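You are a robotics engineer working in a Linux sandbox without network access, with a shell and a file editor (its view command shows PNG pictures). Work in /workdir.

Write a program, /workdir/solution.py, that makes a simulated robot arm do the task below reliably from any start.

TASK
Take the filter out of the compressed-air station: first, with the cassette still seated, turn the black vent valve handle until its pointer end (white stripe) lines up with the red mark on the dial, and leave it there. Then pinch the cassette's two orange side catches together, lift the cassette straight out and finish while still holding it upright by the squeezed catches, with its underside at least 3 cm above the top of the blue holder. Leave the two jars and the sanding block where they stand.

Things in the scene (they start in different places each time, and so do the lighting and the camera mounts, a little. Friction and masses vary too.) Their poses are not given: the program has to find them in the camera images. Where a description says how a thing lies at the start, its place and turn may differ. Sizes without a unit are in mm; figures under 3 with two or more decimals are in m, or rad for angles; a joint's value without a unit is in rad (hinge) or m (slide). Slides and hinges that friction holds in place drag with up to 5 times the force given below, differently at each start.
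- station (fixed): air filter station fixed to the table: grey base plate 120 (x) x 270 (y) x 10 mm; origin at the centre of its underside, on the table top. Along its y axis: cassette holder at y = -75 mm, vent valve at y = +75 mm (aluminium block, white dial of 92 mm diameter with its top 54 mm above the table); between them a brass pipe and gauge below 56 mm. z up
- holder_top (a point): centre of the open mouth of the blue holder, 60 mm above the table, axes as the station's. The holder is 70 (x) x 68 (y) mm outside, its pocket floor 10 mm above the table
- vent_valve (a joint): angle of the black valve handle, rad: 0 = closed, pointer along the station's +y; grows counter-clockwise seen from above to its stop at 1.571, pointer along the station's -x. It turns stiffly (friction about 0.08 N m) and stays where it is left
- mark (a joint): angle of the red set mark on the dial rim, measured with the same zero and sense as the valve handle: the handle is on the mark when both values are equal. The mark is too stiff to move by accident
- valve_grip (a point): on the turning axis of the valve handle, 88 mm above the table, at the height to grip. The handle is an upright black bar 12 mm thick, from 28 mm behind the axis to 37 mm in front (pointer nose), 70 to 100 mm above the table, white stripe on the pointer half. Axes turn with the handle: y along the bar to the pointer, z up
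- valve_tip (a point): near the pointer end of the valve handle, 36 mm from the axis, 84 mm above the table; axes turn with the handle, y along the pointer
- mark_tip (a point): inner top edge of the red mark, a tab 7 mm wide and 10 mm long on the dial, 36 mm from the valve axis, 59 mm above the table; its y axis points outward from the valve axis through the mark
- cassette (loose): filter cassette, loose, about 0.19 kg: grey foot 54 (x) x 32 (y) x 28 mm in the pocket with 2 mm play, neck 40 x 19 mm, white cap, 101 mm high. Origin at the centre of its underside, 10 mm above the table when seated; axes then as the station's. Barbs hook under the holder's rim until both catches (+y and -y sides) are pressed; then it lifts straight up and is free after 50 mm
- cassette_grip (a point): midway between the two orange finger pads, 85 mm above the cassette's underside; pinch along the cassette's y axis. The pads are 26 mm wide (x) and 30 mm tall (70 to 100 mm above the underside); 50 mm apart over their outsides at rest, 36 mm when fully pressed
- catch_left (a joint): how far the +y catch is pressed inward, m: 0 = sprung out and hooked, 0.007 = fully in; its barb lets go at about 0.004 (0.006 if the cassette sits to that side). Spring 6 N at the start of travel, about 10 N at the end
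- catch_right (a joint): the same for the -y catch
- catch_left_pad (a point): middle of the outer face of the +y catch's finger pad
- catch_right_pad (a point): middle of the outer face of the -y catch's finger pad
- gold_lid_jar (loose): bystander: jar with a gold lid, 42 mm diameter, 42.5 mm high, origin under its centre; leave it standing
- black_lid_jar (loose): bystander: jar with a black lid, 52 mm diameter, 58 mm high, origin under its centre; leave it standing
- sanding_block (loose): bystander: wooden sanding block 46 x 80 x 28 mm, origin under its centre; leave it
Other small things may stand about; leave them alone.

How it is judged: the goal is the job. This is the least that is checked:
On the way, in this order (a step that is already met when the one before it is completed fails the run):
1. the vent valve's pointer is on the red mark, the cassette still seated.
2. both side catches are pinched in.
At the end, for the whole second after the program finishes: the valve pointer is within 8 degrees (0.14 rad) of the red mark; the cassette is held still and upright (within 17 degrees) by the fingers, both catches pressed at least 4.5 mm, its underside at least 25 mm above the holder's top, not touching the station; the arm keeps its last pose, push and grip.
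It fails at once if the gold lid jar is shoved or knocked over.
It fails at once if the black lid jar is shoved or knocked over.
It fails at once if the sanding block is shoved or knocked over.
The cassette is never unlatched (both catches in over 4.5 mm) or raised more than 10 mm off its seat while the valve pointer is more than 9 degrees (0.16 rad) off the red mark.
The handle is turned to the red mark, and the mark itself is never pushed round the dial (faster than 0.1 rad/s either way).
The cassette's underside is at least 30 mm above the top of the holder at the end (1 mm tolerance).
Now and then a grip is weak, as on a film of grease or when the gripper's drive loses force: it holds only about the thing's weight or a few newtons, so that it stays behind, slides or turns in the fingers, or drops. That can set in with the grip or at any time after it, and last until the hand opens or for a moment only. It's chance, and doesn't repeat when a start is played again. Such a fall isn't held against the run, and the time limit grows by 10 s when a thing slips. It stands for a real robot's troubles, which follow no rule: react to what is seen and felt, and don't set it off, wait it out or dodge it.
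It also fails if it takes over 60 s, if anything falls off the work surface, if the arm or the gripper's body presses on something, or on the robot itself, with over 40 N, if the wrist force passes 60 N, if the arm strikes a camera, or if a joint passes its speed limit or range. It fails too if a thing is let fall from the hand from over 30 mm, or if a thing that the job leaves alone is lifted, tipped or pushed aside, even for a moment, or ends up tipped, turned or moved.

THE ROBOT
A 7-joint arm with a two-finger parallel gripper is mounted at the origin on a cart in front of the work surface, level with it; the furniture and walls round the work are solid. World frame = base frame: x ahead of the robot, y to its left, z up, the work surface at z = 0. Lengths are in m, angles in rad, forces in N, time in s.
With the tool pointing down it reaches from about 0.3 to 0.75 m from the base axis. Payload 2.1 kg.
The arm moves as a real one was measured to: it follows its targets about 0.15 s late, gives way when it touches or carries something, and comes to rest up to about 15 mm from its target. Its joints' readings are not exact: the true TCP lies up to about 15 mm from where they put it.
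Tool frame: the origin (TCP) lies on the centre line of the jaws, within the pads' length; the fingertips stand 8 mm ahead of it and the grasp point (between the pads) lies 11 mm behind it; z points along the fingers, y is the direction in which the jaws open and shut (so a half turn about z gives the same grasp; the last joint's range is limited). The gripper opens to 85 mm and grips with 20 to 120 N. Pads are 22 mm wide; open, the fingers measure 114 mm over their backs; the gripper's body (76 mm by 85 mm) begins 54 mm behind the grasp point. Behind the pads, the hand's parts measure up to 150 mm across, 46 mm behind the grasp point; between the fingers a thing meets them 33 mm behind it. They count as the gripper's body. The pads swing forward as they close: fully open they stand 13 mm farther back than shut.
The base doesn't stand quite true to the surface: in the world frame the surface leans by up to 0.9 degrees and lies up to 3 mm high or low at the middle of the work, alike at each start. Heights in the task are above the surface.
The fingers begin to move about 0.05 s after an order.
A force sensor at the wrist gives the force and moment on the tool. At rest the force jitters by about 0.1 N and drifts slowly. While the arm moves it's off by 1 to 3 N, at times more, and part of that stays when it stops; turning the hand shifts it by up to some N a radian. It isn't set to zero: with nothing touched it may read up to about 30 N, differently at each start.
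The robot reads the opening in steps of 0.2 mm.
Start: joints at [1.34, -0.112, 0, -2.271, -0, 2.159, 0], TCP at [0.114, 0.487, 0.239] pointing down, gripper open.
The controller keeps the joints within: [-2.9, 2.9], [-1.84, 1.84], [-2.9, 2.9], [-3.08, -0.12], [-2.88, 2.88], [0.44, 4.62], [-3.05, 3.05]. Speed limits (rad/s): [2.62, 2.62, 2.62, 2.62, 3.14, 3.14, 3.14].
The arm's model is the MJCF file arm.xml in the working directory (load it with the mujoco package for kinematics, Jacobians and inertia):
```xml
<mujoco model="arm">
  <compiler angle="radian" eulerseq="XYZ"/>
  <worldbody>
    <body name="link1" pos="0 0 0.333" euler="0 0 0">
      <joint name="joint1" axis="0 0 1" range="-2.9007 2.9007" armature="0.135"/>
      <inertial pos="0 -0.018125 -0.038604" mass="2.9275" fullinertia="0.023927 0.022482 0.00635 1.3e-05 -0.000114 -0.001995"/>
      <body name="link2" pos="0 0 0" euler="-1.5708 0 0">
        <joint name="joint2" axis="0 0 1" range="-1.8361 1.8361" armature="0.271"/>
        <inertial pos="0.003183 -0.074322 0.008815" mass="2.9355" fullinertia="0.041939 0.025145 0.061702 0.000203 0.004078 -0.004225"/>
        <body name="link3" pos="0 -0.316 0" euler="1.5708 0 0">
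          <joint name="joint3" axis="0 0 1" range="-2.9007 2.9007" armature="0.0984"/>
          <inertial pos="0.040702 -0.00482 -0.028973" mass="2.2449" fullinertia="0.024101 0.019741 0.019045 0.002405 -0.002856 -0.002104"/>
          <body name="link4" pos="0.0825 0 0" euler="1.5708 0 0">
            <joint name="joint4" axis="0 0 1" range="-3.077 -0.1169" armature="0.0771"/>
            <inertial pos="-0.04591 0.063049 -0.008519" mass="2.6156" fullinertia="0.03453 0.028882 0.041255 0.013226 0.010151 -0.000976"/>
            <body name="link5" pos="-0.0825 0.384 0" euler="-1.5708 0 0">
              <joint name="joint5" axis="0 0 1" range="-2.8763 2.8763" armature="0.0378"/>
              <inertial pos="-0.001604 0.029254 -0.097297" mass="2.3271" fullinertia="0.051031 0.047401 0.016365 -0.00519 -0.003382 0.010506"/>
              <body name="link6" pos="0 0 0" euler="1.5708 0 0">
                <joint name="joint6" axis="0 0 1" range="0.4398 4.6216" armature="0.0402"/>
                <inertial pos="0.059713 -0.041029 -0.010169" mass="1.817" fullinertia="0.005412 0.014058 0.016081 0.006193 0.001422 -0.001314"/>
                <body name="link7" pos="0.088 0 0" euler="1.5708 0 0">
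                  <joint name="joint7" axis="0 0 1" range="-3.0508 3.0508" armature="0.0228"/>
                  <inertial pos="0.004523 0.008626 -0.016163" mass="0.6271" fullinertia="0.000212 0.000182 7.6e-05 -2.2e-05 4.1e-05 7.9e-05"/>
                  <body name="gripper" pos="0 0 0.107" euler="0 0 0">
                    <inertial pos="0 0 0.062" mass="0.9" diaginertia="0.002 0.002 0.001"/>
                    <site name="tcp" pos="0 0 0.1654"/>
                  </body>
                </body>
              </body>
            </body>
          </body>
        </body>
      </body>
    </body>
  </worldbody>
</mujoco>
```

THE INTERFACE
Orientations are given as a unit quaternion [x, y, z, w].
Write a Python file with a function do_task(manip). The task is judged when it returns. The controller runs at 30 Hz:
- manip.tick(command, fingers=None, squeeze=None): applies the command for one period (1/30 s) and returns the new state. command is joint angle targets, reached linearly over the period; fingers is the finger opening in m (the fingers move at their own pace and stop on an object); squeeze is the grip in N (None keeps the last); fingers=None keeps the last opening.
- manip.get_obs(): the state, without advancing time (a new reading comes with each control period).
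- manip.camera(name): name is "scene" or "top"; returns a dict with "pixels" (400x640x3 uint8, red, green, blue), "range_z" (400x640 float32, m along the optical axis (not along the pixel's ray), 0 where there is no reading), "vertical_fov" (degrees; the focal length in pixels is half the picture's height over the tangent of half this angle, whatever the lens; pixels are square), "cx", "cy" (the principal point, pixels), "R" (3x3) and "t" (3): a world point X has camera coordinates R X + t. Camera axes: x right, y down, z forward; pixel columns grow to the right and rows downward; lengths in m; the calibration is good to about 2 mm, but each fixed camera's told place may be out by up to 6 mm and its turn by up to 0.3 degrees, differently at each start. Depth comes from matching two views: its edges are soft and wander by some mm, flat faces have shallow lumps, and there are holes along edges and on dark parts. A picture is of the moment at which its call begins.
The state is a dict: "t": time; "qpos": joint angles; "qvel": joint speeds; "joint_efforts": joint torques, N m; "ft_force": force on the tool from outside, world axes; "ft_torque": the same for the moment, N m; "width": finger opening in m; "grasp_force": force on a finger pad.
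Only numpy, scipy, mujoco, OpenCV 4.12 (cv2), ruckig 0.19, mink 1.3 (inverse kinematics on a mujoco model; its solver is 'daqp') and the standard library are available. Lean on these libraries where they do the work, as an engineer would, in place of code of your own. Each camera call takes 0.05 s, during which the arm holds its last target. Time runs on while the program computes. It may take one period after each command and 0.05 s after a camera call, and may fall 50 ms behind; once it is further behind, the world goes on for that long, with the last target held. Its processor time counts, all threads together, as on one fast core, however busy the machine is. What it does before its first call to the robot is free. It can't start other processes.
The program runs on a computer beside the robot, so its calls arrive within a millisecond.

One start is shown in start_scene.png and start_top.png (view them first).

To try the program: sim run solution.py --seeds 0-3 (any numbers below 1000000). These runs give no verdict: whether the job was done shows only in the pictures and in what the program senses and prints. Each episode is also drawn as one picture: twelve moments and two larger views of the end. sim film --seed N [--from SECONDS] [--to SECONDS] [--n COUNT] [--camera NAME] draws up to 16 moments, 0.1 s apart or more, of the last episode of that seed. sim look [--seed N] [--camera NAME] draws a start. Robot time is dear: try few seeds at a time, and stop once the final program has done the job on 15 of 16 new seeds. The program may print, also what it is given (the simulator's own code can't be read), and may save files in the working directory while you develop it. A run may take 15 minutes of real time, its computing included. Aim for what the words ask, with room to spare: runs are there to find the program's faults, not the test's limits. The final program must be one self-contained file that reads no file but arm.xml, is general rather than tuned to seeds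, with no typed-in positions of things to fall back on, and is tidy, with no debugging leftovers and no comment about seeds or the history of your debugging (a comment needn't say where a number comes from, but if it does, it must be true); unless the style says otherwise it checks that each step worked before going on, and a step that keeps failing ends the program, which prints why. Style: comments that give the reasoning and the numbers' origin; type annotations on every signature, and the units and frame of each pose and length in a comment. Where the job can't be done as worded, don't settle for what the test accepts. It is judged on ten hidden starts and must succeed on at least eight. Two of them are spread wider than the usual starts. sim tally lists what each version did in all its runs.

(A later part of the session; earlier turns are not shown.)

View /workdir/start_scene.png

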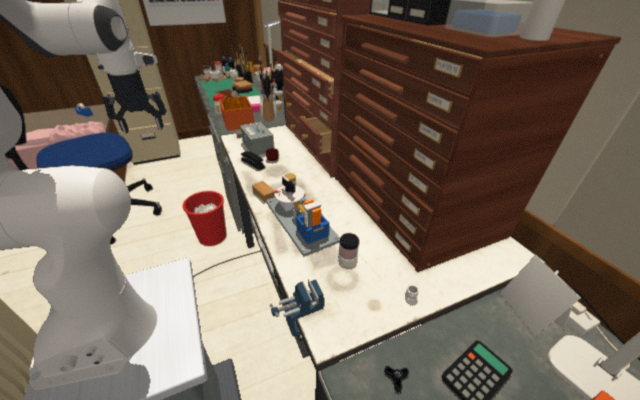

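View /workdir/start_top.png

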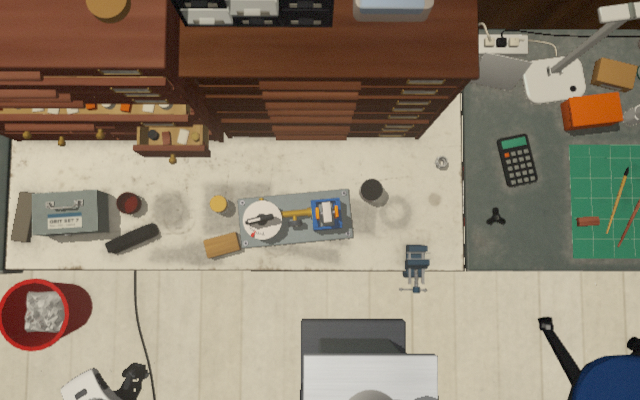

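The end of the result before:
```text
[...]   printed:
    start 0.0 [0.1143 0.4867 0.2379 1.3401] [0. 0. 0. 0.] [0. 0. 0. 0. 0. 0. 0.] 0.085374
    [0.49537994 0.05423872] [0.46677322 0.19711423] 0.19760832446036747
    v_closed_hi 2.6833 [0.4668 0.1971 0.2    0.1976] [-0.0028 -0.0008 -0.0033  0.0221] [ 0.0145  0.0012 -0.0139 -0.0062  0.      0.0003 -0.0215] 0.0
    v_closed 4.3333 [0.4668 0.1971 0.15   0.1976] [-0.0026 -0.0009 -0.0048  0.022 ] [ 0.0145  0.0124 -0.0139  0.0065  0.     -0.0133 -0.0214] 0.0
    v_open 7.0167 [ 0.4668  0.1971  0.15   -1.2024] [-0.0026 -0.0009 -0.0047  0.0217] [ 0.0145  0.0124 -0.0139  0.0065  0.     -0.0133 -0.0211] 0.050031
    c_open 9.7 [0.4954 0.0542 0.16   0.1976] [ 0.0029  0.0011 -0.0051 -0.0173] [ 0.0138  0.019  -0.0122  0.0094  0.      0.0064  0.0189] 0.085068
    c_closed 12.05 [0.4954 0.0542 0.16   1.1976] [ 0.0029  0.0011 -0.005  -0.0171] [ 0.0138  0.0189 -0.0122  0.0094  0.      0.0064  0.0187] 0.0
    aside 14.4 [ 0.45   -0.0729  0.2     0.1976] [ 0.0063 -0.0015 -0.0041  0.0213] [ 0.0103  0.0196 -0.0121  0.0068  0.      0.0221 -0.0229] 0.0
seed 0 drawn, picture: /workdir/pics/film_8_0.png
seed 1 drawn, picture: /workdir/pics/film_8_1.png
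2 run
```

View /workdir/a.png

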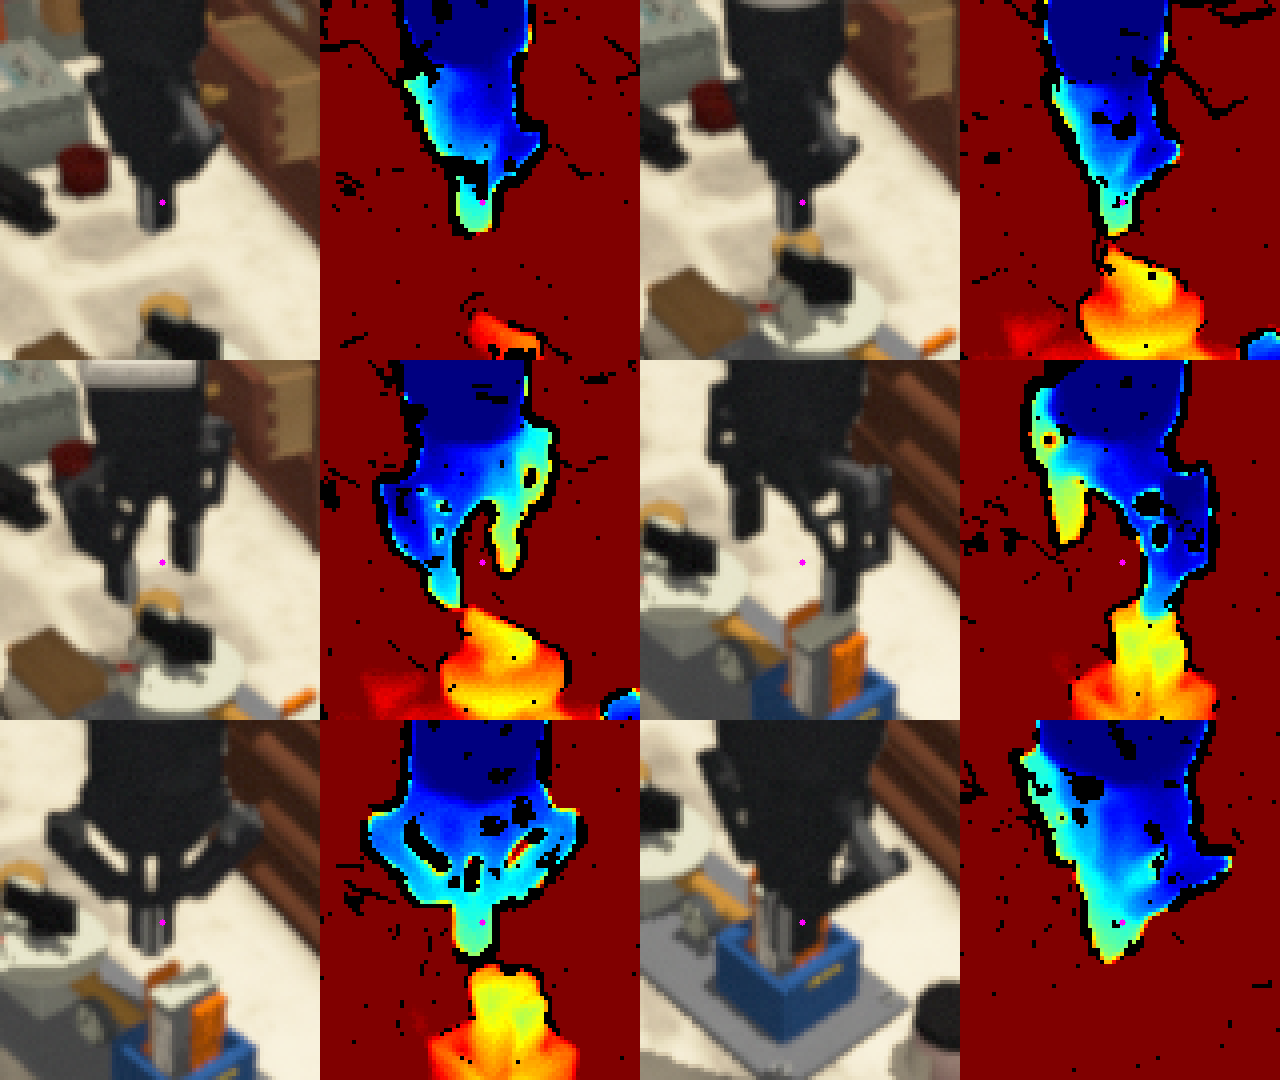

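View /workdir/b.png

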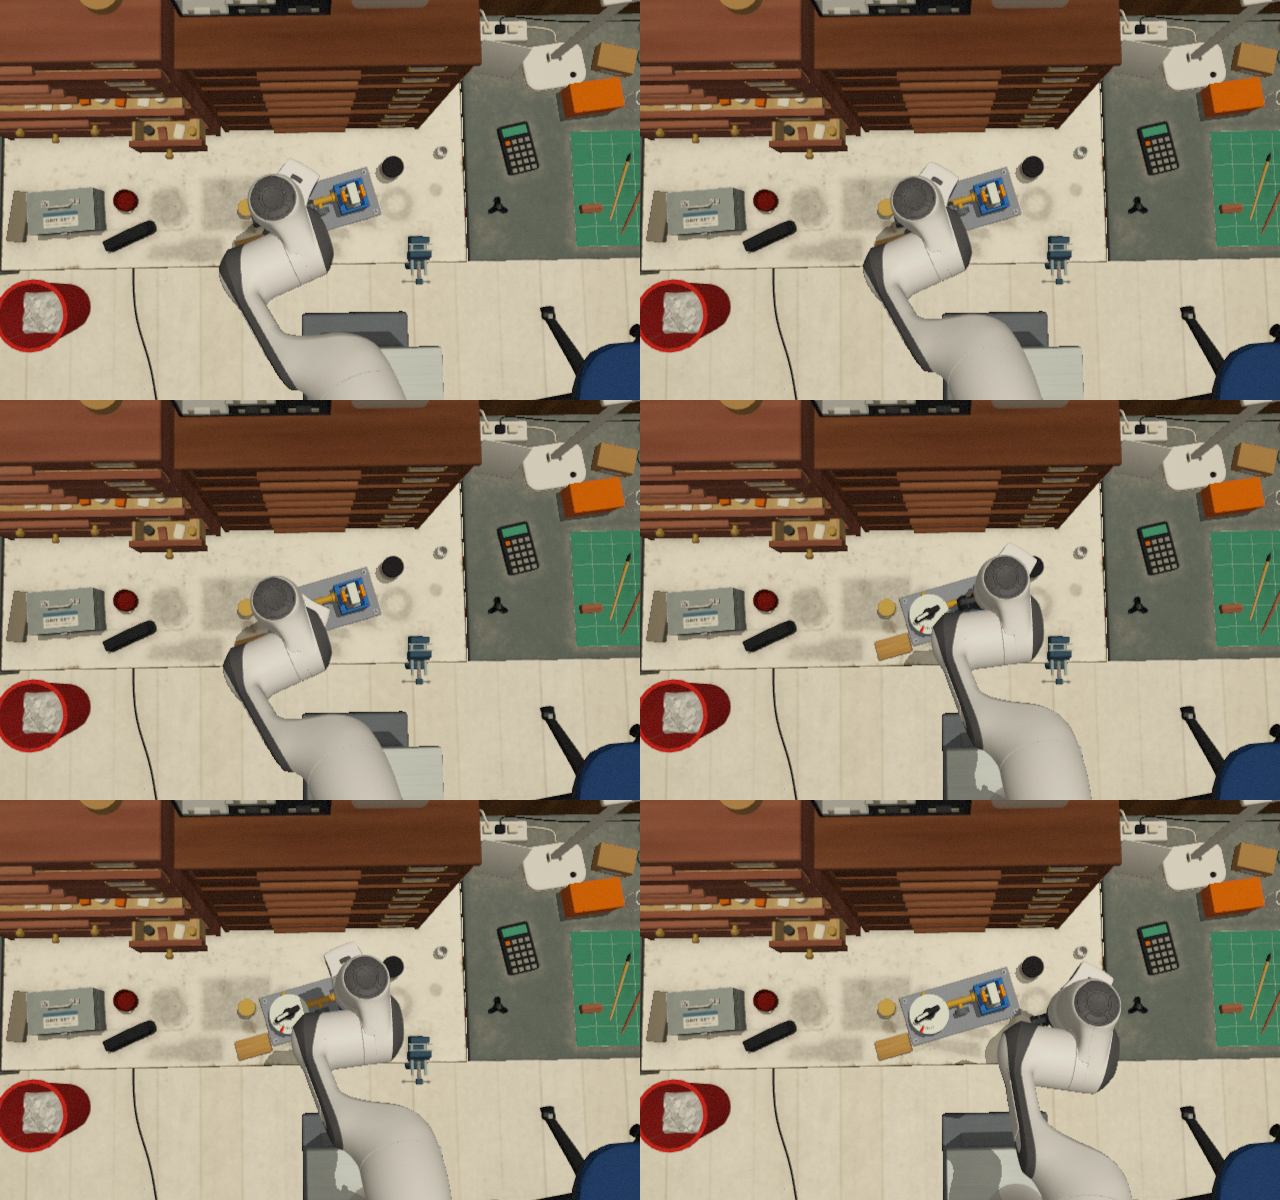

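```bash
cd /workdir; cat > solution.py <<'E'
"""Set the vent valve to its red mark, then unlatch and lift the filter cassette.

The top camera gives angles and the parts' places relative to each other well, but its mount and
the arm's joint readings can disagree by about 25 mm. So the hand registers itself by touch: the
handle's top gives the height, and the jaws' centre lines at both ends of the turn cross on the
valve axis. The cassette is then reached relative to that axis.

Units are m, rad, N and s. Unless a comment says otherwise, places are in the world (base) frame,
headings run counter-clockwise from world +x, and a "pose" is [x, y, z, yaw] of the TCP as the
joint readings give it, tool pointing down, yaw the heading of tool x (the jaws open across it).
"""
from __future__ import annotations

from collections import deque
from dataclasses import dataclass
from typing import Any, Callable

import cv2
import mink
import mujoco
import numpy as np
import ruckig
from scipy import ndimage, optimize

Array = np.ndarray

# Sizes from the task description, m; heights are above the table.
VALVE_TO_HOLDER = 0.150
HOLDER_TOP = 0.060
DIAL_TOP = 0.054
DIAL_RADIUS = 0.046
MARK_TOP = 0.059
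HANDLE_BOTTOM = 0.070
HANDLE_TOP = 0.100
HANDLE_WIDTH = 0.012
CASSETTE_HEIGHT = 0.101
CASSETTE_TOP = 0.111         # when seated
PINCHED_WIDTH = 0.036        # over the pads, both catches fully in
FINGERTIP = 0.008            # ahead of the TCP
FULL_OPENING = 0.085

# Choices of this program.
TRAVEL_Z = 0.165             # TCP height, m: tips pass 30 mm over the cassette if 15 mm low
HANDLE_DEPTH = 0.023         # fingertips below the handle's top, m: 7 mm clear of its hub
CASSETTE_DEPTH = 0.034       # fingertips below the cap's top, m: covers the 30 mm pads
GRIP_FORCE = 70.0            # N: 1.5 N m across a 22 mm pad, against 0.4 N m of valve friction
TOUCH_FORCE = 6.0            # N: twice the force sensor's usual error in motion
BLOCKED_FORCE = 15.0         # N: something is in the way; far below the 40 N limit
VALVE_TOLERANCE = 0.06       # rad: under half of the 0.14 allowed
LIFT = 0.100                 # m: puts the underside 50 mm above the holder
MIN_CLEARANCE = 0.040        # m, underside to holder top as seen: 30 mm asked, plus 10 mm spare
ATTEMPTS = 3
DT = 1 / 30


class StepFailed(Exception):
    """A step cannot be completed; the message says why."""


def wrap(angle: float, period: float = 2 * np.pi) -> float:
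    """The equivalent angle nearest to zero, rad."""
    return (angle + period / 2) % period - period / 2


def unit(angle: float | Array) -> Array:
    """Horizontal unit vector(s) of the given heading(s), rad."""
    return np.stack([np.cos(angle), np.sin(angle)], axis=-1)


def heading_of(vector: Array) -> float:
    """Heading of a horizontal vector, rad."""
    return float(np.arctan2(vector[1], vector[0]))


def grid(half: float, step: float) -> Array:
    """N x 2 offsets, m, filling a square of the given half side."""
    line = np.arange(-half, half + step / 2, step)
    return np.stack(np.meshgrid(line, line), axis=-1).reshape(-1, 2)


# ---------------------------------------------------------------------------------- seeing

class View:
    """A few pictures from one camera, averaged against noise."""

    def __init__(self, manip: Any, name: str, count: int = 3) -> None:
        shots = [manip.camera(name) for _ in range(count)]
        first = shots[0]
        self.rgb = np.mean([s["pixels"] for s in shots], axis=0, dtype=np.float32)
        self.grey = self.rgb.mean(axis=-1)
        depths = np.array([s["range_z"] for s in shots])
        self.depth = depths.sum(axis=0) / np.maximum((depths > 0).sum(axis=0), 1)  # m, 0 = hole
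        self.rotation = np.asarray(first["R"])
        self.eye = -self.rotation.T @ np.asarray(first["t"])                       # world, m
        self.focal = len(self.depth) / 2 / np.tan(np.radians(first["vertical_fov"]) / 2)
        self.centre = np.array([first["cx"], first["cy"]])
        rows, columns = np.indices(self.depth.shape, dtype=np.float32)
        across = (np.stack([columns, rows], axis=-1) - self.centre) / self.focal
        self.rays = np.dstack([across, np.ones_like(rows)]) @ self.rotation        # world axes
        self.points = self.eye + self.rays * self.depth[..., None]                 # world, m
        self.points[self.depth == 0] = np.nan

    def on_plane(self, pixels: Array, z: float) -> Array:
        """World xy, m, where the rays of the masked pixels cross the height z."""
        rays = self.rays[pixels]
        return self.eye[:2] + rays[:, :2] * (z - self.eye[2]) / rays[:, 2:]

    def project(self, xy: Array, z: float) -> Array:
        """Pixel (column, row) of the world points xy at height z, m."""
        world = np.concatenate([xy, np.full(xy.shape[:-1] + (1,), z)], axis=-1)
        local = (world - self.eye) @ self.rotation.T
        return local[..., :2] / local[..., 2:] * self.focal + self.centre

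    def sample(self, image: Array, xy: Array, z: float) -> Array:
        """Values of a one-channel image at the world points xy at height z, m."""
        pixel = self.project(xy, z)
        return ndimage.map_coordinates(image, [pixel[..., 1], pixel[..., 0]], order=1)

    def disc(self, xy: Array, z: float, radius: float) -> Array:
        """Mask of the pixels that show a level disc about the world point xy at height z, m."""
        rim = self.project(xy + radius * unit(np.linspace(0, 2 * np.pi, 48)), z)
        mask = np.zeros(self.depth.shape, np.uint8)
        return cv2.fillConvexPoly(mask, np.round(rim).astype(np.int32), 1) > 0

    def blue(self) -> Array:
        """Mask of the pixels in the holder's colour, lit or shaded."""
        red, green, blue = np.moveaxis(self.rgb, -1, 0)
        return (blue > 1.4 * red) & (blue > red + 25) & (blue > green + 12)


@dataclass
class Station:
    """The station as the top camera places it (world frame; m, rad)."""
    holder: Array   # xy of the holder's centre
    axis: Array     # xy of the valve axis
    mark: float     # heading from the axis to the red mark

    @property
    def yaw(self) -> float:
        """Heading of the station's x axis."""
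        return heading_of(self.axis - self.holder) - np.pi / 2


@dataclass
class Cassette:
    """The upright cassette as the top camera places it (world frame; m, rad)."""
    xy: Array       # midway between the catches
    top: float      # height of the cap above the table
    yaw: float      # heading of its x axis; the catches lie across it


def holder_candidates(view: View) -> list[Array]:
    """Centres (xy, m) of the holder-sized blue things within the arm's reach."""
    count, labels, stats, _ = cv2.connectedComponentsWithStats(view.blue().astype(np.uint8))
    centres = []
    for label in range(1, count):
        if stats[label, cv2.CC_STAT_AREA] < 100:
            continue
        # The outline takes in the near walls, so it is centred at half the walls' height.
        outline = view.on_plane(labels == label, 0.035).astype(np.float32)
        centre, sides, _ = cv2.minAreaRect(outline)
        if 0.055 < min(sides) and max(sides) < 0.095 and 0.3 < np.hypot(*centre) < 0.75:
            centres.append(np.array(centre))
    return centres


def find_dial(view: View, holder: Array) -> Array:
    """Centre (xy, m) of the dial: roughly from depth, then exactly from its rim in the picture."""
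    around = view.disc(holder, DIAL_TOP, VALVE_TO_HOLDER + DIAL_RADIUS)
    at_dial_height = around & (np.abs(view.points[..., 2] - DIAL_TOP) < 0.02)
    xy, brightness = view.on_plane(at_dial_height, DIAL_TOP), view.grey[at_dial_height]
    ring = holder + VALVE_TO_HOLDER * unit(np.radians(np.arange(0, 360, 2)))
    inside = np.linalg.norm(ring[:, None] - xy, axis=-1) < DIAL_RADIUS
    centre = ring[np.argmax(inside @ brightness)]

    spokes = unit(np.radians(np.arange(0, 360, 4)))
    for half, step in ((0.012, 0.001), (0.001, 0.00025)):
        centres = centre + grid(half, step)
        within, without = (view.sample(view.grey, centres[:, None] + radius * spokes, DIAL_TOP)
                           for radius in (DIAL_RADIUS - 0.0015, DIAL_RADIUS + 0.0015))
        # The root keeps a stretch of dark shadow from outvoting the rest of the rim.
        edge = np.sqrt(np.clip(within - without, 0, None))
        centre = centres[np.argmax(edge.sum(axis=1))]
    return centre


def find_mark(view: View, axis: Array) -> float | None:
    """Heading (rad) of the red mark from the valve axis (xy, m), or None if there is none."""
    dial = view.disc(axis, MARK_TOP, DIAL_RADIUS)
    colours, offsets = view.rgb[dial], view.on_plane(dial, MARK_TOP) - axis
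    redness = (colours[:, 0] - colours[:, 1]) / (colours[:, 0] + 20)
    redness[np.linalg.norm(offsets, axis=1) < 0.032] = 0
    peak = np.argmax(redness)
    if redness[peak] < 0.35:    # brass and wood stay below 0.3 in the pictures
        return None
    near = np.linalg.norm(offsets - offsets[peak], axis=1) < 0.012
    return heading_of(np.clip(redness[near] - redness[peak] / 3, 0, None) @ offsets[near])


def find_station(view: View) -> Station:
    """The blue holder that has a dial with a red mark at the right distance from it."""
    for holder in holder_candidates(view):
        axis = find_dial(view, holder)
        mark = find_mark(view, axis)
        if mark is not None and abs(np.linalg.norm(axis - holder) - VALVE_TO_HOLDER) < 0.008:
            return Station(holder, axis, mark)
    raise StepFailed("the top camera shows no blue holder with a marked dial beside it")


def find_pointer(view: View, axis: Array) -> float:
    """Heading (rad) of the pointer, by fitting a drawing of the handle about its axis (xy, m)."""
    dial = view.disc(axis, DIAL_TOP, DIAL_RADIUS - 0.003)
    seen = np.log(view.grey[dial] + 60)     # in the logarithm shadows count less than black
    low, top = (view.on_plane(dial, z) - axis for z in (HANDLE_BOTTOM, HANDLE_TOP))

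    def inside(distance: Array) -> Array:
        """Cover, 0 to 1, at a signed distance (m) from an outline; blurred over about a pixel."""
        return 0.5 - 0.5 * np.tanh(distance / 0.0015)

    def mismatch(guess: Array) -> float:
        """Minus the correlation of the picture with a handle at [heading rad, shift x, y mm]."""
        frame = np.stack([unit(guess[0]), unit(guess[0] + np.pi / 2)], axis=1)
        shift = guess[1:] / 1000
        # The sizes of the hub and the stripe are read off the pictures.
        dark = inside(np.linalg.norm(low - shift, axis=1) - 0.013)
        for layer in (low, top):
            along, across = ((layer - shift) @ frame).T
            bar = np.maximum(np.abs(along - 0.0045) - 0.0325, np.abs(across) - HANDLE_WIDTH / 2)
            dark = np.maximum(dark, inside(bar))
        stripe = inside(np.maximum(np.abs(along - 0.016) - 0.015, np.abs(across) - 0.0035))
        return float(np.corrcoef(dark * (1 - stripe), seen)[0, 1])

    start = min((np.array([a, 0.0, 0.0]) for a in np.radians(np.arange(0, 360, 6))), key=mismatch)
    simplex = np.vstack([start, start + np.diag([0.05, 1.0, 1.0])])
    fit = optimize.minimize(mismatch, start, method="Nelder-Mead",
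                            options={"initial_simplex": simplex, "xatol": 0.003, "fatol": 1e-3})
    if fit.fun > -0.6:
        raise StepFailed(f"the valve handle cannot be made out (correlation {-fit.fun:.2f})")
    return float(fit.x[0])


def find_cassette(view: View, station: Station) -> Cassette:
    """The cassette standing in or on the holder: a white cap between two orange pads."""
    # Heights are taken against the dial's, which cancels the camera's own height error.
    dial = view.disc(station.axis, DIAL_TOP, DIAL_RADIUS - 0.006)
    heights = view.points[..., 2] - np.nanmedian(view.points[dial, 2]) + DIAL_TOP
    over_holder = view.disc(station.holder, CASSETTE_TOP, 0.04)
    top = float(np.nanpercentile(heights[over_holder], 95))
    if not CASSETTE_TOP - 0.015 < top < CASSETTE_HEIGHT + HOLDER_TOP + 0.015:
        raise StepFailed("the cassette does not stand in or on its holder")
    if top < CASSETTE_TOP + 0.005:      # seated, within the depth's error
        top = CASSETTE_TOP

    orange = np.clip(view.rgb[..., 0] - view.rgb[..., 2], 0, None)
    white = view.rgb.min(axis=-1)
    # Sample points on the tops of the pads and the cap; cassette frame, m.
    pads = np.array([[x, y] for y in (-0.022, 0.022) for x in np.linspace(-0.012, 0.012, 7)])
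    cap = np.array([[x, y] for y in (-0.007, 0.007) for x in np.linspace(-0.02, 0.02, 7)])
    centres = station.holder + grid(0.02, 0.001)
    fits = []
    for yaw in station.yaw + np.radians(np.arange(-15, 16, 3)):
        frame = np.stack([unit(yaw), unit(yaw + np.pi / 2)])
        on_pads = view.sample(orange, centres[:, None] + pads @ frame, top)
        weaker_pad = on_pads.reshape(-1, 2, 7).mean(axis=2).min(axis=1)
        score = weaker_pad + view.sample(white, centres[:, None] + cap @ frame, top).mean(axis=1)
        best = np.argmax(score)
        fits.append((score[best], weaker_pad[best], centres[best], yaw))
    _, pad_colour, xy, yaw = max(fits, key=lambda fit: fit[0])
    if pad_colour < 60:
        raise StepFailed("the cassette's two orange catches cannot be made out")
    # Down in the pocket it is square with the station, whose heading is known more exactly.
    return Cassette(xy, top, station.yaw if top < CASSETTE_TOP + 0.04 else yaw)


def clearance_seen(view: View, station: Station) -> float:
    """Gap (m) from the holder's top up to the first thing over it, both in the same side view."""
    distance = np.linalg.norm(view.points[..., :2] - station.holder, axis=-1)
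    heights = view.points[..., 2]
    holder = heights[(distance < 0.06) & view.blue()]
    if len(holder) < 50:
        raise StepFailed("the scene camera does not show the holder")
    rim = np.percentile(holder, 90)
    above = np.sort(heights[(distance < 0.04) & (heights > rim + 0.008)])
    # The tenth lowest point, since depth edges scatter a few stray ones.
    return float(above[10] - rim) if len(above) > 10 else np.inf


# ---------------------------------------------------------------------------------- moving

class Arm:
    """Straight-line moves of the downward tool, with the arm's sticking trimmed out."""

    LAG_TICKS = 5                                       # the arm follows about 0.15 s late
    TRIM_GAIN = 0.12                                    # per tick: settles in about 0.5 s
    TRIM_LIMIT = np.array([0.015, 0.015, 0.015, 0.1])   # m, m, m, rad
    YIELD_GAIN = 0.25                                   # per tick

    def __init__(self, manip: Any) -> None:
        self.manip = manip
        self.state = manip.get_obs()
        model = mujoco.MjModel.from_xml_path("arm.xml")
        self.measured = mink.Configuration(model, self.state["qpos"])
        self.commanded = mink.Configuration(model, self.state["qpos"])
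        self.tool_task = mink.FrameTask("tcp", "site", position_cost=1.0, orientation_cost=0.3)
        # The spare joint keeps the elbow upright, as at the start.
        self.elbow_task = mink.PostureTask(model, cost=[0, 0, 0.01, 0, 0, 0, 0])
        self.elbow_task.set_target(self.state["qpos"])
        self.target = np.zeros(4)       # the pose wanted now
        self.target = self.pose()
        self.trim = np.zeros(4)         # added to the target so that the arm gets there
        self.recent = deque([self.target.copy()], maxlen=self.LAG_TICKS)
        self.force_zero = np.zeros(3)   # N, world axes
        self.yielding = False           # in x and y, the hand goes where a held thing takes it

    @property
    def width(self) -> float:
        """Finger opening, m."""
        return float(self.state["width"])

    def pose(self) -> Array:
        """The measured pose, its yaw within a half turn of the target's."""
        tcp = self.measured.get_transform_frame_to_world("tcp", "site")
        yaw = heading_of(tcp.rotation().as_matrix()[:, 0])
        return np.append(tcp.translation(), self.target[3] + wrap(yaw - self.target[3]))

    def force(self) -> Array:
        """Force on the tool since the last zeroing; N, world axes."""
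        return self.state["ft_force"] - self.force_zero

    def zero_force(self) -> None:
        """Take the present force reading as no contact."""
        self.force_zero = np.array(self.state["ft_force"])

    def tick(self, target: Array, fingers: float | None = None) -> None:
        """One control period towards the target pose; fingers is an opening, m."""
        target, pose = np.array(target), self.pose()
        self.trim += self.TRIM_GAIN * (self.recent[0] - pose)
        if self.yielding:
            target[:2] = self.target[:2] + self.YIELD_GAIN * (pose[:2] - self.target[:2])
            self.trim[:2] = 0
        self.trim = np.clip(self.trim, -self.TRIM_LIMIT, self.TRIM_LIMIT)
        self.target = target
        self.recent.append(target.copy())

        command = target + self.trim
        down = mink.SO3.from_z_radians(command[3]) @ mink.SO3.from_x_radians(np.pi)
        self.tool_task.set_target(mink.SE3.from_rotation_and_translation(down, command[:3]))
        for _ in range(2):
            velocity = mink.solve_ik(self.commanded, [self.tool_task, self.elbow_task], DT,
                                     "daqp", damping=1e-6)
            self.commanded.integrate_inplace(velocity, DT)
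        self.state = self.manip.tick(self.commanded.q, fingers=fingers, squeeze=GRIP_FORCE)
        self.measured.update(self.state["qpos"])

    def hold(self, seconds: float, stop: Callable[[], bool] = lambda: False) -> bool:
        """Keep the target for a while; False if stop() cut that short."""
        for _ in range(round(seconds / DT)):
            self.tick(self.target)
            if stop():
                return False
        return True

    def move(self, goal: Array, speed: float = 0.35, turn_speed: float = 1.5,
             stop: Callable[[], bool] = lambda: False) -> bool:
        """Go straight to the goal pose (m/s, rad/s); False if stop() cut the move short."""
        request = ruckig.InputParameter(4)
        request.current_position, request.target_position = list(self.target), list(goal)
        request.max_velocity = [speed] * 3 + [turn_speed]
        request.max_acceleration = [0.9] * 3 + [4.0]
        request.max_jerk = [6.0] * 3 + [25.0]
        request.synchronization = ruckig.Synchronization.Phase
        path = ruckig.Trajectory(4)
        ruckig.Ruckig(4).calculate(request, path)
        for time in np.arange(DT, path.duration + DT, DT):
            self.tick(path.at_time(min(time, path.duration))[0])
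            if stop():
                self.relax()
                return False
        return True

    def move_z(self, z: float, speed: float, stop: Callable[[], bool] = lambda: False) -> bool:
        """Go straight up or down to the TCP height z, m."""
        return self.move(np.array([*self.target[:2], z, self.target[3]]), speed, stop=stop)

    def relax(self) -> None:
        """Aim at the height and yaw that the hand has, so that it stops pushing."""
        self.target[2:] = self.pose()[2:]
        self.trim[2:] = 0
        self.recent = deque([self.target.copy()], maxlen=self.LAG_TICKS)

    def set_fingers(self, opening: float) -> None:
        """Order a finger opening, m, without waiting for it."""
        self.tick(self.target, fingers=opening)

    def close_on(self, width: float) -> None:
        """Close on a fixed thing of about this width, m, and let it centre the hand."""
        self.yielding = True
        # At 60 mm/s the finger that touches first has time to draw the arm over.
        for opening in np.arange(self.width, width - 0.004, -0.06 * DT):
            self.tick(self.target, fingers=opening)
        self.set_fingers(0.0)
        self.hold(0.4)

    def release(self, opening: float) -> None:
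        """Open the fingers to the given width, m, and stop yielding."""
        self.yielding = False
        self.recent = deque([self.target.copy()], maxlen=self.LAG_TICKS)
        self.set_fingers(opening)
        if self.hold(1.5, stop=lambda: self.width > opening - 0.003):
            raise StepFailed("the fingers do not open")


def grasp_yaw(xy: Array, along: float) -> float:
    """Of the two yaws (rad) that lay the pads along a heading at xy (m), the better for joint 7.

    Joint 7 is the place's bearing minus the yaw. Near 45 degrees it is far from its limits, and
    the bulge on the last link points sideways rather than at the furniture ahead.
    """
    preferred = heading_of(xy) - np.pi / 4
    return preferred + wrap(along - preferred, np.pi)


# ---------------------------------------------------------------------------------- the job

class Job:
    """The steps of the task, and what has been learnt about where things are."""

    def __init__(self, manip: Any) -> None:
        self.manip = manip
        self.arm = Arm(manip)
        self.view = View(manip, "top")
        self.station = find_station(self.view)
        self.cassette = find_cassette(self.view, self.station)
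        self.offset = np.zeros(3)   # m: add to a place seen from the top to get it in joint terms
        # Each felt centre line of the handle: its unit normal, and the xy offset along that, m.
        self.lines: list[tuple[Array, float]] = []

    def pose_at(self, xy: Array, z: float, yaw: float) -> Array:
        """The pose that puts the TCP at a place as seen (xy, and z above the table; m)."""
        return np.append(np.append(xy, z) + self.offset, yaw)

    def look_again(self) -> None:
        """Rise, swing the arm out of the top camera's way and take a new view."""
        self.arm.move_z(max(TRAVEL_Z + self.offset[2], self.arm.target[2]), 0.25)
        # Seen from above, the wrist clears the station 0.25 rad to the right of its right end.
        bearing = min(heading_of(self.station.holder), heading_of(self.station.axis)) - 0.25
        reach = min(np.linalg.norm(self.station.holder), np.linalg.norm(self.station.axis))
        self.arm.move(np.array([*reach * unit(bearing), *self.arm.target[2:]]))
        self.arm.hold(0.2)
        self.view = View(self.manip, "top")

    def descend_around(self, xy: Array, z: float, yaw: float, opening: float) -> bool:
        """Lower the open fingers (m) to a place as seen; False if they land on something."""
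        arm = self.arm
        arm.set_fingers(opening)
        arm.move(np.array([*(xy + self.offset[:2]), arm.target[2], yaw]))
        arm.hold(0.25)
        arm.zero_force()
        reached = arm.move(self.pose_at(xy, z, yaw), 0.08,
                           stop=lambda: arm.force()[2] > BLOCKED_FORCE)
        return reached and arm.hold(0.3, stop=lambda: arm.force()[2] > BLOCKED_FORCE)

    def feel_height(self, pointer: float) -> None:
        """Touch the top of the handle (heading, rad) to learn the height offset."""
        arm = self.arm
        # Slightly open and set diagonally, the two tips span 40 mm across the handle with no gap
        # for it to slip through, so they land on it even when 25 mm off.
        yaw = grasp_yaw(self.station.axis, pointer + 0.5) - 0.5 + np.pi / 4
        contact = HANDLE_TOP + FINGERTIP
        arm.set_fingers(0.022)
        arm.move(self.pose_at(self.station.axis, TRAVEL_Z, yaw), 0.4)
        arm.move_z(contact + 0.025, 0.15)
        arm.hold(0.25)
        arm.zero_force()
        # 15 mm of arm error and 8 mm of table; the tips still stay above the mark.
        if arm.move_z(contact - 0.026, 0.03, stop=lambda: arm.force()[2] > TOUCH_FORCE):
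            arm.move_z(TRAVEL_Z, 0.15)
            raise StepFailed("the fingertips did not meet the top of the valve handle")
        self.offset[2] = arm.pose()[2] - contact
        arm.move_z(arm.target[2] + 0.012, 0.15)

    def note_handle_line(self) -> None:
        """The shut jaws' centre plane holds the valve axis: refine the xy offset from that."""
        pose = self.arm.pose()
        normal = unit(pose[3] + np.pi / 2)
        self.lines.append((normal, float(normal @ (pose[:2] - self.station.axis))))
        normals, distances = (np.array(column) for column in zip(*self.lines))
        # Least squares, weighing lines good to 1 mm against an offset of typically 8 mm.
        self.offset[:2] = np.linalg.solve(normals.T @ normals + np.eye(2) / 64,
                                          normals.T @ distances)

    def turn_handle(self, pointer: float) -> None:
        """Grip the handle at its present heading (rad), turn it to the mark and let go."""
        arm = self.arm
        turn = wrap(self.station.mark - pointer)
        yaw = grasp_yaw(self.station.axis, pointer + turn / 2) - turn / 2
        # 26 mm to spare on each side at first; less is enough once the handle has been felt.
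        opening = 0.045 if self.lines else 0.064
        if not self.descend_around(self.station.axis, HANDLE_TOP - HANDLE_DEPTH + FINGERTIP,
                                   yaw, opening):
            print("the fingers landed on something beside the valve handle")
            return
        arm.close_on(HANDLE_WIDTH)

        def slipping() -> bool:
            """A handle that turns in the fingers pries them apart."""
            return abs(arm.width - HANDLE_WIDTH) > 0.004

        if not slipping():
            self.note_handle_line()
            if (arm.move(np.append(arm.target[:3], yaw + turn), turn_speed=0.8, stop=slipping)
                    and arm.hold(0.5, stop=slipping)):
                self.note_handle_line()
        if slipping():
            print(f"the grip on the valve handle did not hold ({1000 * arm.width:.0f} mm open)")
        arm.relax()
        arm.release(0.045)

    def set_valve(self) -> None:
        """Turn the handle until the top camera shows its pointer on the mark."""
        pointer = find_pointer(self.view, self.station.axis)
        self.feel_height(pointer)
        for _ in range(ATTEMPTS):
            self.turn_handle(pointer)
            self.look_again()
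            pointer = find_pointer(self.view, self.station.axis)
            error = wrap(pointer - self.station.mark)
            print(f"valve pointer {np.degrees(error):+.1f} degrees from the mark")
            if abs(error) < VALVE_TOLERANCE:
                return
        raise StepFailed("the valve pointer does not come to rest on the mark")

    def pinched(self) -> bool:
        """Whether the fingers hold both catches in: within 2 mm in all of fully pressed."""
        return abs(self.arm.width - PINCHED_WIDTH) < 0.002

    def put_back(self, gripped: Array) -> None:
        """Return the hand to the pose at which it gripped, and let go of whatever it holds."""
        arm = self.arm
        arm.yielding = False
        if arm.width > 0.005:   # not empty, so it must not open before the cassette stands
            arm.hold(0.1)
            arm.zero_force()
            arm.move(gripped, 0.06, stop=lambda: arm.force()[2] > TOUCH_FORCE)
            arm.hold(0.2)
        arm.release(FULL_OPENING)

    def lift_cassette(self) -> bool:
        """Pinch the catches and lift; True if the cassette is seen hanging clear of the holder."""
        arm, cassette = self.arm, self.cassette
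        if not self.descend_around(cassette.xy, cassette.top - CASSETTE_DEPTH + FINGERTIP,
                                   grasp_yaw(cassette.xy, cassette.yaw), FULL_OPENING):
            print("the fingers landed on the cassette")
            return False
        arm.close_on(PINCHED_WIDTH)
        gripped = arm.pose()
        arm.yielding = False
        arm.zero_force()

        def trouble() -> bool:
            """The catches are out, the cassette is gone, or it is stuck in the holder."""
            return not self.pinched() or arm.force()[2] < -BLOCKED_FORCE

        height = gripped[2] + LIFT - (cassette.top - CASSETTE_TOP)
        if not trouble() and arm.move_z(height, 0.08, trouble) and arm.hold(0.3, trouble):
            clearance = clearance_seen(View(self.manip, "scene", 2), self.station)
            print(f"cassette seen {1000 * clearance:.0f} mm above the holder")
            if clearance > MIN_CLEARANCE and arm.hold(DT, trouble):
                return True
        print(f"lift given up: fingers {1000 * arm.width:.1f} mm open, "
              f"pull {-arm.force()[2]:.0f} N, raised {1000 * (arm.pose()[2] - gripped[2]):.0f} mm")
        self.put_back(gripped)
        return False

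    def take_cassette(self) -> None:
        """Take the cassette out, finding it anew after a try that failed."""
        for _ in range(ATTEMPTS):
            if self.lift_cassette():
                return
            self.look_again()
            self.cassette = find_cassette(self.view, self.station)
        raise StepFailed("the cassette does not come out, or does not stay in the fingers")


def do_task(manip: Any) -> None:
    """Do the job, or print why it had to be given up."""
    try:
        job = Job(manip)
        job.set_valve()
        job.take_cassette()
        print("done: valve on the mark, cassette held above the holder")
    except StepFailed as failure:
        print(f"stopped: {failure}")
E
cat > off.py <<'E'
import pickle,glob,time,sys,numpy as np,solution as S
class M:
    def __init__(s,d): s.d=d;s.i=0
    def camera(s,n): s.i+=1; return s.d[n][s.i%len(s.d[n])]
if __name__=='__main__':
  for f in sorted(glob.glob('data/cap*.pkl')):
    d=pickle.load(open(f,'rb'));t=time.process_time()
    v=S.View(M(d),'top');t1=time.process_time()-t;st=S.find_station(v);p=S.find_pointer(v,st.axis);c=S.find_cassette(v,st)
    print(f,st.holder.round(4),st.axis.round(4),'dist %.4f yaw %.1f mark %.1f ptr %.1f'%(np.linalg.norm(st.axis-st.holder),*np.degrees([st.yaw,S.wrap(st.mark-st.yaw-np.pi/2),S.wrap(p-st.yaw-np.pi/2)])),(c.xy-st.holder).round(4),c.top,round(t1,2),round(time.process_time()-t,2), S.clearance_seen(S.View(M(d),'scene'),st))
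  for f in sorted(glob.glob('data/p1*.pkl')):
    D=pickle.load(open(f,'rb'));st=S.find_station(S.View(M(D['start']),'top'))
    for n in('start','c_open','aside'):
        print(n,np.degrees(S.find_pointer(S.View(M(D[n]),'top'),st.axis)))
E
OMP_NUM_THREADS=1 python off.py
```

```text
data/cap0.pkl [0.498  0.1092] [0.4725 0.2584] dist 0.1514 yaw 9.7 mark 70.1 ptr 8.2 [-0.001  0.001] 0.111 0.04 0.14 0.010690193305361584
data/cap1.pkl [0.5044 0.0553] [0.4638 0.2002] dist 0.1505 yaw 15.6 mark 48.7 ptr 14.7 [-0.001  0.   ] 0.111 0.03 0.12 0.009582572158411871
data/cap2.pkl [0.5354 0.0124] [0.4923 0.1576] dist 0.1515 yaw 16.5 mark 75.5 ptr 6.5 [-0.001  0.001] 0.111 0.01 0.1 0.01002784199069414
data/cap3.pkl [0.459  0.0714] [0.4953 0.2184] dist 0.1515 yaw -13.9 mark 59.4 ptr 6.0 [0.    0.001] 0.111 0.01 0.1 0.009930942107271468
data/cap4.pkl [ 0.5424 -0.002 ] [0.5608 0.1472] dist 0.1503 yaw -7.0 mark 48.0 ptr 9.8 [-0.001  0.002] 0.111 0.02 0.11 0.009860555583858455
data/cap5.pkl [0.4875 0.0782] [0.5243 0.224 ] dist 0.1504 yaw -14.2 mark 77.5 ptr 12.4 [-0.001  0.002] 0.111 0.01 0.11 0.010284625382936265
start 120.81882601651827
c_open 120.83634985541711
aside 120.36554844535713
start 113.05554939450376
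c_open 111.44256578462938
aside 113.05795260081331
```

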